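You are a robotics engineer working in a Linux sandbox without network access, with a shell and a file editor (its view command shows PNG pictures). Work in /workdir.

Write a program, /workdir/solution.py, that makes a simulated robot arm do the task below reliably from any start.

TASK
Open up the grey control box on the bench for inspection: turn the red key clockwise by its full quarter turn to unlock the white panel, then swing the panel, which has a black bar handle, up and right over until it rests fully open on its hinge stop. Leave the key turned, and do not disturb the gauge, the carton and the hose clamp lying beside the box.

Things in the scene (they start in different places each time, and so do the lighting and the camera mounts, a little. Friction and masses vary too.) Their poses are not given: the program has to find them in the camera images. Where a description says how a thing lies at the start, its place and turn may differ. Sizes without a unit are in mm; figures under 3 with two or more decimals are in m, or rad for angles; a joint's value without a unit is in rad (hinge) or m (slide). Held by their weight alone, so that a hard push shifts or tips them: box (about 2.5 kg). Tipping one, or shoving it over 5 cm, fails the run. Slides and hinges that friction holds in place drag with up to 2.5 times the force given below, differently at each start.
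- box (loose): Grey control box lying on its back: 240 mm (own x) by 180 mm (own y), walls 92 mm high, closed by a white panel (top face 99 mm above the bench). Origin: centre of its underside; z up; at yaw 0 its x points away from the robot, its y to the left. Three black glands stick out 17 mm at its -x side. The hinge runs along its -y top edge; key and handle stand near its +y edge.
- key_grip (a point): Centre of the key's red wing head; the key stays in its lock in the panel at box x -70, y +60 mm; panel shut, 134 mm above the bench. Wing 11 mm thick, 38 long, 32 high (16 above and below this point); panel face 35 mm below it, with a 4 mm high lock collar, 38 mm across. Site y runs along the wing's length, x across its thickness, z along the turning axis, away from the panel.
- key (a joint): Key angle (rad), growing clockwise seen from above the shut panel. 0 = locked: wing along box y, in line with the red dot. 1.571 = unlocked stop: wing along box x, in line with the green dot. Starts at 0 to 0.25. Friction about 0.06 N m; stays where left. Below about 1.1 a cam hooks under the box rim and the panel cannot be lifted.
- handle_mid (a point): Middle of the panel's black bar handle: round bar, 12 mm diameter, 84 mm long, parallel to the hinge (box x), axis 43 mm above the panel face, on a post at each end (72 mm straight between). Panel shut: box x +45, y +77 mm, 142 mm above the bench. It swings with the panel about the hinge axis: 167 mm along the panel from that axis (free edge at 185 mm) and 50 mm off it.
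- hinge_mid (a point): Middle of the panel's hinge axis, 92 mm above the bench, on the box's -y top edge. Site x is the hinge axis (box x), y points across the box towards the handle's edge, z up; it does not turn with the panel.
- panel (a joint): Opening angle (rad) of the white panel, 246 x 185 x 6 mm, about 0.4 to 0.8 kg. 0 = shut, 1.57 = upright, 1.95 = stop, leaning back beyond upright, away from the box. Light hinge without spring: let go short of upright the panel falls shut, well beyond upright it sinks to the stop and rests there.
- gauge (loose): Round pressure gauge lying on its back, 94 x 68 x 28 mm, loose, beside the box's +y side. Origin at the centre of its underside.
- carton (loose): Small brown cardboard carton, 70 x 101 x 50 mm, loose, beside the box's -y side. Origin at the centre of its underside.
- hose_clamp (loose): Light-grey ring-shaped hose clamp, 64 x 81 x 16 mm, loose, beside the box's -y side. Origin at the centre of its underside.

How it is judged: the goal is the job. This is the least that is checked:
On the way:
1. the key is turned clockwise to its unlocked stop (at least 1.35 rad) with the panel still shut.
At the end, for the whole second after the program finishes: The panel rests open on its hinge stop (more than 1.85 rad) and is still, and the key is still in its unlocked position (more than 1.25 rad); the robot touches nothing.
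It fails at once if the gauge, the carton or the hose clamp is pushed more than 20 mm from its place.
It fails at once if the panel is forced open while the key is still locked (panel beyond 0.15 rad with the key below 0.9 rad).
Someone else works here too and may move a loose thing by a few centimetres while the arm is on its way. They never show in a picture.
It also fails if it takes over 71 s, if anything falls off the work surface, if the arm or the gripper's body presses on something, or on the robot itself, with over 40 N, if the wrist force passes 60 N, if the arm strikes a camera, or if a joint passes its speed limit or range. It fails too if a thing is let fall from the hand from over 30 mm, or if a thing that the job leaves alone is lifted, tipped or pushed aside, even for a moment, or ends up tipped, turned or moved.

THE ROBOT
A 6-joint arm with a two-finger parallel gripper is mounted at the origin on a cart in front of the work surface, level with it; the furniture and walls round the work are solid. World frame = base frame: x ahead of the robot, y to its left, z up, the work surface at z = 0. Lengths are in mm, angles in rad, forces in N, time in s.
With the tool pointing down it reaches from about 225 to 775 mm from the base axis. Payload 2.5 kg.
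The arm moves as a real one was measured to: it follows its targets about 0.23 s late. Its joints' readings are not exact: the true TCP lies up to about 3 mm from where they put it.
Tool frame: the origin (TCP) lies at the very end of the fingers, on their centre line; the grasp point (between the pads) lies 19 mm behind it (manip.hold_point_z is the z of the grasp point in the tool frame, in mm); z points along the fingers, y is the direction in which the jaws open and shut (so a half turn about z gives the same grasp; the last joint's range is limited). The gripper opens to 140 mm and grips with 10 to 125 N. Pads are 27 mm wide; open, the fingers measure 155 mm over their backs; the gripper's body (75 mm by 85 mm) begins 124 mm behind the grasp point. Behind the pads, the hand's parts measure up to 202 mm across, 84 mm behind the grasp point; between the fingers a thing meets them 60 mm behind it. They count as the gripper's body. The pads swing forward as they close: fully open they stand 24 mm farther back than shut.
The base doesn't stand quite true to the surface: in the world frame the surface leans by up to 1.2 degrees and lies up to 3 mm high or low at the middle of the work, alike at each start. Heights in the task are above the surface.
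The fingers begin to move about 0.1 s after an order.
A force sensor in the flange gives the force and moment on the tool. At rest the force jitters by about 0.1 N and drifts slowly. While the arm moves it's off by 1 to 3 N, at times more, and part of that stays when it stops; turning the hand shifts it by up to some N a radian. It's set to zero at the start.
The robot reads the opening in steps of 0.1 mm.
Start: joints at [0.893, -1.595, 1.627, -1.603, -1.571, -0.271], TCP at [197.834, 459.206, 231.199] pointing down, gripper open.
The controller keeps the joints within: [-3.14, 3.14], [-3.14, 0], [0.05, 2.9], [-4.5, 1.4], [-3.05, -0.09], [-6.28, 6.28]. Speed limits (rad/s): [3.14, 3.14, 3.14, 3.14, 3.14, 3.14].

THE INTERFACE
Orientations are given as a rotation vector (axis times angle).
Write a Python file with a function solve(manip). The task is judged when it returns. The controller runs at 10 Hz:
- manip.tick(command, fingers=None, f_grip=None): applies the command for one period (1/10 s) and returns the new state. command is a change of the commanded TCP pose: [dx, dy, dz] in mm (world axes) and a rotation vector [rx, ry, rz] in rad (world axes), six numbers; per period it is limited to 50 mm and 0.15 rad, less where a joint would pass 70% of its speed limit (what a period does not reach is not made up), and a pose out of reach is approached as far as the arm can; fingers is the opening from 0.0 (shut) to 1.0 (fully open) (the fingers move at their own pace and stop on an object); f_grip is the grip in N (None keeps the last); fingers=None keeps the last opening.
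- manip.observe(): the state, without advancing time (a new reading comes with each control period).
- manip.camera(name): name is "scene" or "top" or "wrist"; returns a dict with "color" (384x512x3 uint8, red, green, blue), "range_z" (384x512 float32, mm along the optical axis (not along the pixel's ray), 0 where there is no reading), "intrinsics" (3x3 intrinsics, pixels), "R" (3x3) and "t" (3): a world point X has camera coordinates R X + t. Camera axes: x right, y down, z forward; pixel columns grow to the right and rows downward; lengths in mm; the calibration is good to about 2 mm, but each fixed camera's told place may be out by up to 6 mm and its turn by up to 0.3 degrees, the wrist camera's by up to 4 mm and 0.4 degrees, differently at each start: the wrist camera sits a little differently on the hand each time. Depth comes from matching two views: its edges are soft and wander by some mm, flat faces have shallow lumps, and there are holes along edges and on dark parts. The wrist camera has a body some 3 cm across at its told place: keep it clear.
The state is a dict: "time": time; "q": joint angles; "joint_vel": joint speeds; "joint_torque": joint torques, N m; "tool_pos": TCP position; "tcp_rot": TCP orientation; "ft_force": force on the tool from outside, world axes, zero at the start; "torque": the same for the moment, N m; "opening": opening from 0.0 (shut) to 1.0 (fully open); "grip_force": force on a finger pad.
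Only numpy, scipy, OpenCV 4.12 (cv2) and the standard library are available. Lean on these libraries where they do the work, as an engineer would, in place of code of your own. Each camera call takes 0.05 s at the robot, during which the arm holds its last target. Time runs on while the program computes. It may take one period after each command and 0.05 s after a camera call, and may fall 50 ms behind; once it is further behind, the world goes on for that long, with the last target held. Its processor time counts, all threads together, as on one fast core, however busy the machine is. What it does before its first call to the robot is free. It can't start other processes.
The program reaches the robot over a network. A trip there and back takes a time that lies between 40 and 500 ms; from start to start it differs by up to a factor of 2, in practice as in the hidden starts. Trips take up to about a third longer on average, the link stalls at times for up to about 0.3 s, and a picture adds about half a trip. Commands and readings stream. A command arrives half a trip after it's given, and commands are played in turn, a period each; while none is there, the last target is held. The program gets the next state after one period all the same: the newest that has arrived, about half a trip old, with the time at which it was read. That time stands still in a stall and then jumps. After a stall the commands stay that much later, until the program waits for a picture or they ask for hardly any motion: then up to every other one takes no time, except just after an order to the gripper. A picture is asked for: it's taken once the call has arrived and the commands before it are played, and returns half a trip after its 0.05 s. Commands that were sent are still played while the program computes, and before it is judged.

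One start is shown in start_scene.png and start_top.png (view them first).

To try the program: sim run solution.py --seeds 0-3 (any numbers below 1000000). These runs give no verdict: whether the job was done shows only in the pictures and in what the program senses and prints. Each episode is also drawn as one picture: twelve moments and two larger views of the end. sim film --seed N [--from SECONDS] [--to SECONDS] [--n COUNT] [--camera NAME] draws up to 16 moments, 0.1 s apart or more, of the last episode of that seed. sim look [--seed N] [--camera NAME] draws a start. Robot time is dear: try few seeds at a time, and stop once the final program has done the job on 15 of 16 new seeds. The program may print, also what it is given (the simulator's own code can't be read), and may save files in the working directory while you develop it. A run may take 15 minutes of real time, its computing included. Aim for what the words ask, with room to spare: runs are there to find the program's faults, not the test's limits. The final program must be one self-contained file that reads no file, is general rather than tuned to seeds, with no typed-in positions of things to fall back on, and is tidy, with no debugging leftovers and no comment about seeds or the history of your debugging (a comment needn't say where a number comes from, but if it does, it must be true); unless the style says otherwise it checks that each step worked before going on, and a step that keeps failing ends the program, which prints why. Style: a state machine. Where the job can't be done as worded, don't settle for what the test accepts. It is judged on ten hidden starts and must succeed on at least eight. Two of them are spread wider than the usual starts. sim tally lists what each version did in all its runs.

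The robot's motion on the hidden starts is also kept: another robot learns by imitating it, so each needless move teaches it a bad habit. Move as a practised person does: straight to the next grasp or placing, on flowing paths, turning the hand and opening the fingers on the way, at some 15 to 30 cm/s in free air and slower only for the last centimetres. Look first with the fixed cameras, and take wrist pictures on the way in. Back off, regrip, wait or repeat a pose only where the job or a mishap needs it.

View /workdir/start_scene.png

View /workdir/start_top.png

```bash
cd /workdir; ls -la; sim --help; sim run --help; sim look --help; sim film --help; nproc; python3 -V
```

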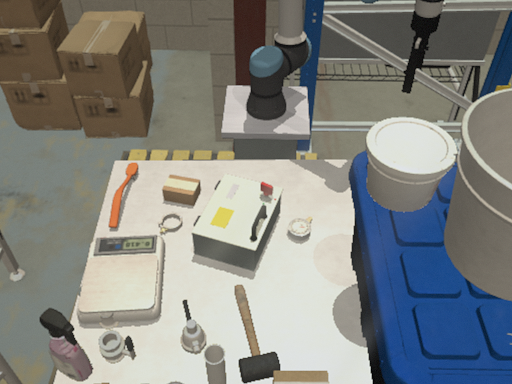

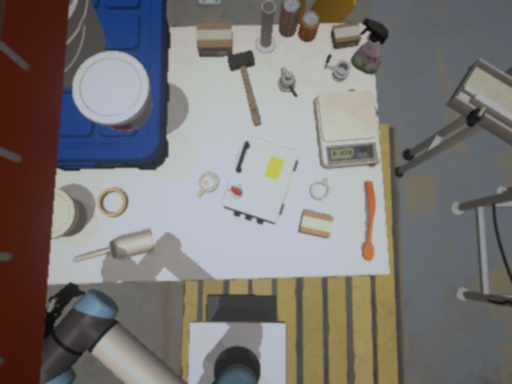

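```text
total 504
drwxr-xr-x  3 agent agent   4096 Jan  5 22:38 .
drwxr-xr-x 23 root  root    4096 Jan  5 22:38 ..
drwxr-xr-x  2 agent agent   4096 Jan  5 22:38 pics
-rw-r--r--  1 agent agent 284862 Jan  1  1970 start_scene.png
-rw-r--r--  1 agent agent 216964 Jan  1  1970 start_top.png
usage: sim [-h] {run,look,film,tally} ...

positional arguments:
  {run,look,film,tally}

options:
  -h, --help            show this help message and exit
usage: sim run [-h] [--seeds SEEDS] [--film] program

positional arguments:
  program

options:
  -h, --help     show this help message and exit
  --seeds SEEDS
  --film
usage: sim look [-h] [--seed SEED] [--camera CAMERA]

options:
  -h, --help       show this help message and exit
  --seed SEED
  --camera CAMERA
usage: sim film [-h] [--seed SEED] [--from START] [--to STOP] [--n N]
                [--camera CAMERA]

options:
  -h, --help       show this help message and exit
  --seed SEED
  --from START
  --to STOP
  --n N
  --camera CAMERA
4
Python 3.13.15
```

```bash
cd /workdir; mkdir -p data; cat > grab.py <<'E'
import numpy as np, pickle, time, os
def solve(manip):
    s=manip.observe(); print(s, manip.hold_point_z, [a for a in dir(manip) if a[0]!='_'])
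    d={'s':s}
    for n in ('scene','top','wrist'):
        d[n]=manip.camera(n); c=d[n]
        print(n,manip.observe()['time'],c['intrinsics'].round(1).tolist(),np.round(c['R'],3).tolist(),-np.array(c['R']).T@c['t'])
    k=int(abs(d['top']['t'][0])*1e4)%100000
    pickle.dump(d,open('/workdir/data/g%d.pkl'%k,'wb')); print(k)
E
sim run grab.py --seeds 0-5; ls data pics; sim tally
```

```text
seed 0: ran (1.88 s)
  peaks (forces smoothed over 0.04 s; joint_speed as a share of its limit): {'wrist_N': 0.03, 'joint_speed': 0.0}
  printed:
    {'time': 0.0, 'q': array([ 0.89268 , -1.594512,  1.627248, -1.603488, -1.5708  , -0.271356]), 'joint_vel': array([ 0.00168829, -0.00114291, -0.00312261, -0.00152026, -0.0029281 ,
            0.00025696]), 'joint_torque': array([ 9.76674587e-02, -2.17490134e+01, -2.37261535e+01, -2.72584877e+00,
            1.63585503e-02,  2.40198221e-02]), 'tool_pos': array([197.8290446 , 459.18500126, 231.17983608]), 'tcp_rot': array([ 2.62433100e+00,  1.72695804e+00, -6.45312229e-05]), 'ft_force': array([0., 0., 0.]), 'torque': array([-2.87995252e-05, -4.05218520e-04,  2.45120897e-04]), 'grip_force': 0.0, 'opening': 0.9999714285714285} -18.8 ['MotionError', 'camera', 'hold_point_z', 'observe', 'tick']
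    scene 0.15 [[518.8, 0.0, 247.0], [0.0, 518.8, 192.1], [0.0, 0.0, 1.0]] [[-0.007, 0.999, -0.035], [0.69, -0.02, -0.723], [-0.724, -0.03, -0.69]] [1619.88474172    8.50036874 1155.4325609 ]
    top 0.3417 [[430.5, 0.0, 251.2], [0.0, 430.5, 193.7], [0.0, 0.0, 1.0]] [[0.003, -1.0, 0.023], [-0.989, -0.006, -0.149], [0.149, -0.022, -0.989]] [ 358.92873613   17.90033369 1442.65420963]
    wrist 0.5333 [[424.4, 0.0, 257.8], [0.0, 424.4, 190.1], [0.0, 0.0, 1.0]] [[0.919, -0.395, 0.0], [-0.385, -0.895, 0.227], [-0.09, -0.209, -0.974]] [227.37946429 527.84234814 455.83256334]
    58443
seed 1: ran (1.71 s)
  peaks (forces smoothed over 0.04 s; joint_speed as a share of its limit): {'wrist_N': 0.03, 'joint_speed': 0.0}
  printed:
    {'time': 0.0, 'q': array([ 0.892704, -1.594488,  1.6272  , -1.603524, -1.570788, -0.271284]), 'joint_vel': array([-0.00063509,  0.00049491, -0.00262708, -0.00026178,  0.00353712,
            0.00318852]), 'joint_torque': array([  0.11065116, -21.82752577, -23.69652014,  -2.71695715,
             0.08252061,   0.05582634]), 'tool_pos': array([197.83434309, 459.21658613, 231.19548051]), 'tcp_rot': array([-2.62437606e+00, -1.72689744e+00, -1.94415585e-05]), 'ft_force': array([0., 0., 0.]), 'torque': array([0.00469671, 0.00313096, 0.00176977]), 'grip_force': 0.0, 'opening': 0.9999714285714285} -18.8 ['MotionError', 'camera', 'hold_point_z', 'observe', 'tick']
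    scene 0.1083 [[518.8, 0.0, 247.0], [0.0, 518.8, 192.1], [0.0, 0.0, 1.0]] [[-0.02, 1.0, -0.019], [0.706, 0.001, -0.708], [-0.708, -0.028, -0.706]] [1636.05402418   26.93657495 1157.73294392]
    top 0.25 [[430.5, 0.0, 251.2], [0.0, 430.5, 193.7], [0.0, 0.0, 1.0]] [[-0.019, -1.0, 0.025], [-0.992, 0.016, -0.126], [0.125, -0.027, -0.992]] [ 358.7081704     7.11933712 1438.3922401 ]
    wrist 0.3833 [[424.4, 0.0, 257.8], [0.0, 424.4, 190.1], [0.0, 0.0, 1.0]] [[0.919, -0.395, 0.0], [-0.385, -0.895, 0.227], [-0.09, -0.209, -0.974]] [227.38223053 527.84073242 455.83408514]
    14521
seed 2: ran (1.83 s)
  peaks (forces smoothed over 0.04 s; joint_speed as a share of its limit): {'wrist_N': 0.03, 'joint_speed': 0.0}
  printed:
    {'time': 0.0, 'q': array([ 0.89274 , -1.594488,  1.627224, -1.603488, -1.570824, -0.27126 ]), 'joint_vel': array([-0.00105406, -0.00160277,  0.00237851,  0.00109027,  0.00190915,
           -0.00221351]), 'joint_torque': array([ 9.78825473e-02, -2.18803027e+01, -2.37284933e+01, -2.72704236e+00,
            2.17913428e-02, -4.30581049e-02]), 'tool_pos': array([197.81431682, 459.19963482, 231.18007796]), 'tcp_rot': array([ 2.62434299e+00,  1.72689824e+00, -5.30018069e-05]), 'ft_force': array([0., 0., 0.]), 'torque': array([-7.20998743e-05,  6.82329797e-04,  5.14540432e-04]), 'grip_force': 0.0, 'opening': 0.9999714285714285} -18.8 ['MotionError', 'camera', 'hold_point_z', 'observe', 'tick']
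    scene 0.1333 [[518.8, 0.0, 247.0], [0.0, 518.8, 192.1], [0.0, 0.0, 1.0]] [[-0.035, 0.999, -0.011], [0.703, 0.017, -0.711], [-0.71, -0.033, -0.703]] [1615.21348952    8.37803829 1164.02567063]
    top 0.3083 [[430.5, 0.0, 251.2], [0.0, 430.5, 193.7], [0.0, 0.0, 1.0]] [[-0.029, -0.999, 0.014], [-0.989, 0.027, -0.146], [0.145, -0.018, -0.989]] [3.44958890e+02 1.93032115e-01 1.46740052e+03]
    wrist 0.4917 [[424.4, 0.0, 257.8], [0.0, 424.4, 190.1], [0.0, 0.0, 1.0]] [[0.919, -0.395, 0.0], [-0.385, -0.895, 0.227], [-0.09, -0.209, -0.974]] [227.38837972 527.83728699 455.83737659]
    96876
seed 3: ran (1.93 s)
  peaks (forces smoothed over 0.04 s; joint_speed as a share of its limit): {'wrist_N': 0.03, 'joint_speed': 0.0}
  printed:
    {'time': 0.0, 'q': array([ 0.892716, -1.594488,  1.6272  , -1.6035  , -1.570752, -0.271296]), 'joint_vel': array([-0.00160737,  0.00158133,  0.00060965,  0.00175907, -0.00079038,
           -0.00142451]), 'joint_torque': array([ 4.77707401e-02, -2.19689731e+01, -2.37419819e+01, -2.65987061e+00,
            5.00448257e-02, -8.51561665e-03]), 'tool_pos': array([197.81401488, 459.22029847, 231.19308081]), 'tcp_rot': array([-2.62433284e+00, -1.72691412e+00,  3.37407832e-05]), 'ft_force': array([0., 0., 0.]), 'torque': array([-0.00369746,  0.00057912,  0.00281867]), 'grip_force': 0.0, 'opening': 0.9999714285714285} -18.8 ['MotionError', 'camera', 'hold_point_z', 'observe', 'tick']
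    scene 0.1583 [[518.8, 0.0, 247.0], [0.0, 518.8, 192.1], [0.0, 0.0, 1.0]] [[-0.029, 1.0, -0.007], [0.698, 0.016, -0.716], [-0.716, -0.026, -0.698]] [1624.76343292   20.13989057 1168.05440219]
    top 0.375 [[430.5, 0.0, 251.2], [0.0, 430.5, 193.7], [0.0, 0.0, 1.0]] [[-0.012, -1.0, 0.016], [-0.991, 0.01, -0.133], [0.132, -0.018, -0.991]] [ 3.60212917e+02 -3.37956536e-01  1.46233849e+03]
    wrist 0.5833 [[424.4, 0.0, 257.8], [0.0, 424.4, 190.1], [0.0, 0.0, 1.0]] [[0.919, -0.395, 0.0], [-0.385, -0.895, 0.227], [-0.09, -0.209, -0.974]] [227.38184837 527.83995015 455.83324329]
    99624
seed 4: ran (1.79 s)
  peaks (forces smoothed over 0.04 s; joint_speed as a share of its limit): {'wrist_N': 0.03, 'joint_speed': 0.0}
  printed:
    {'time': 0.0, 'q': array([ 0.892716, -1.594488,  1.627212, -1.603476, -1.570788, -0.271308]), 'joint_vel': array([-0.00035901,  0.00069824, -0.00071368, -0.00162165, -0.00167736,
            0.00105616]), 'joint_torque': array([  0.08744089, -21.92675774, -23.74225006,  -2.70329895,
            -0.03175394,  -0.03269338]), 'tool_pos': array([197.81579348, 459.20277248, 231.18477932]), 'tcp_rot': array([ 2.62435090e+00,  1.72694858e+00, -7.02931785e-05]), 'ft_force': array([0., 0., 0.]), 'torque': array([ 0.0006559 , -0.00122675,  0.0057406 ]), 'grip_force': 0.0, 'opening': 0.9999714285714285} -18.8 ['MotionError', 'camera', 'hold_point_z', 'observe', 'tick']
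    scene 0.1333 [[518.8, 0.0, 247.0], [0.0, 518.8, 192.1], [0.0, 0.0, 1.0]] [[-0.046, 0.999, -0.017], [0.707, 0.02, -0.707], [-0.706, -0.044, -0.707]] [1631.2432669    31.18433265 1179.30116578]
    top 0.2917 [[430.5, 0.0, 251.2], [0.0, 430.5, 193.7], [0.0, 0.0, 1.0]] [[-0.033, -0.999, 0.025], [-0.988, 0.029, -0.152], [0.151, -0.029, -0.988]] [ 360.90072257    5.25613373 1435.02938095]
    wrist 0.4583 [[424.4, 0.0, 257.8], [0.0, 424.4, 190.1], [0.0, 0.0, 1.0]] [[0.919, -0.395, 0.0], [-0.385, -0.895, 0.227], [-0.09, -0.209, -0.974]] [227.3814651  527.84164086 455.83396397]
    81346
seed 5: ran (1.72 s)
  peaks (forces smoothed over 0.04 s; joint_speed as a share of its limit): {'wrist_N': 0.03, 'joint_speed': 0.0}
  printed:
    {'time': 0.0, 'q': array([ 0.892716, -1.594512,  1.627212, -1.603536, -1.570776, -0.271344]), 'joint_vel': array([ 0.00092115,  0.00344849, -0.00139602, -0.00312067,  0.00090884,
            0.00020414]), 'joint_torque': array([  0.09336321, -22.03649266, -23.80221983,  -2.67570292,
            -0.04782358,   0.0279452 ]), 'tool_pos': array([197.82449569, 459.22015411, 231.20234053]), 'tcp_rot': array([-2.62429822e+00, -1.72698160e+00, -4.95733190e-05]), 'ft_force': array([0., 0., 0.]), 'torque': array([-0.0055247 , -0.0019431 , -0.00047133]), 'grip_force': 0.0, 'opening': 0.9999714285714285} -18.8 ['MotionError', 'camera', 'hold_point_z', 'observe', 'tick']
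    scene 0.1167 [[518.8, 0.0, 247.0], [0.0, 518.8, 192.1], [0.0, 0.0, 1.0]] [[-0.022, 0.999, -0.032], [0.697, -0.008, -0.717], [-0.717, -0.039, -0.696]] [1626.7867739    36.18047908 1156.13256141]
    top 0.25 [[430.5, 0.0, 251.2], [0.0, 430.5, 193.7], [0.0, 0.0, 1.0]] [[-0.02, -1.0, 0.022], [-0.987, 0.016, -0.157], [0.156, -0.024, -0.987]] [ 335.29786918    6.06073523 1465.00860619]
    wrist 0.3917 [[424.4, 0.0, 257.8], [0.0, 424.4, 190.1], [0.0, 0.0, 1.0]] [[0.919, -0.395, 0.0], [-0.385, -0.895, 0.227], [-0.09, -0.209, -0.974]] [227.38663771 527.83805892 455.83629947]
    90600
6 run
data:
g14521.pkl
g58443.pkl
g81346.pkl
g90600.pkl
g96876.pkl
g99624.pkl

pics:
version 1, grab.py: 6 runs, on seeds 0-5; peak wrist force 0 N, highest fall 0 mm, largest shift of a thing to be left alone 0 mm
The program as it stands hasn't run.
```

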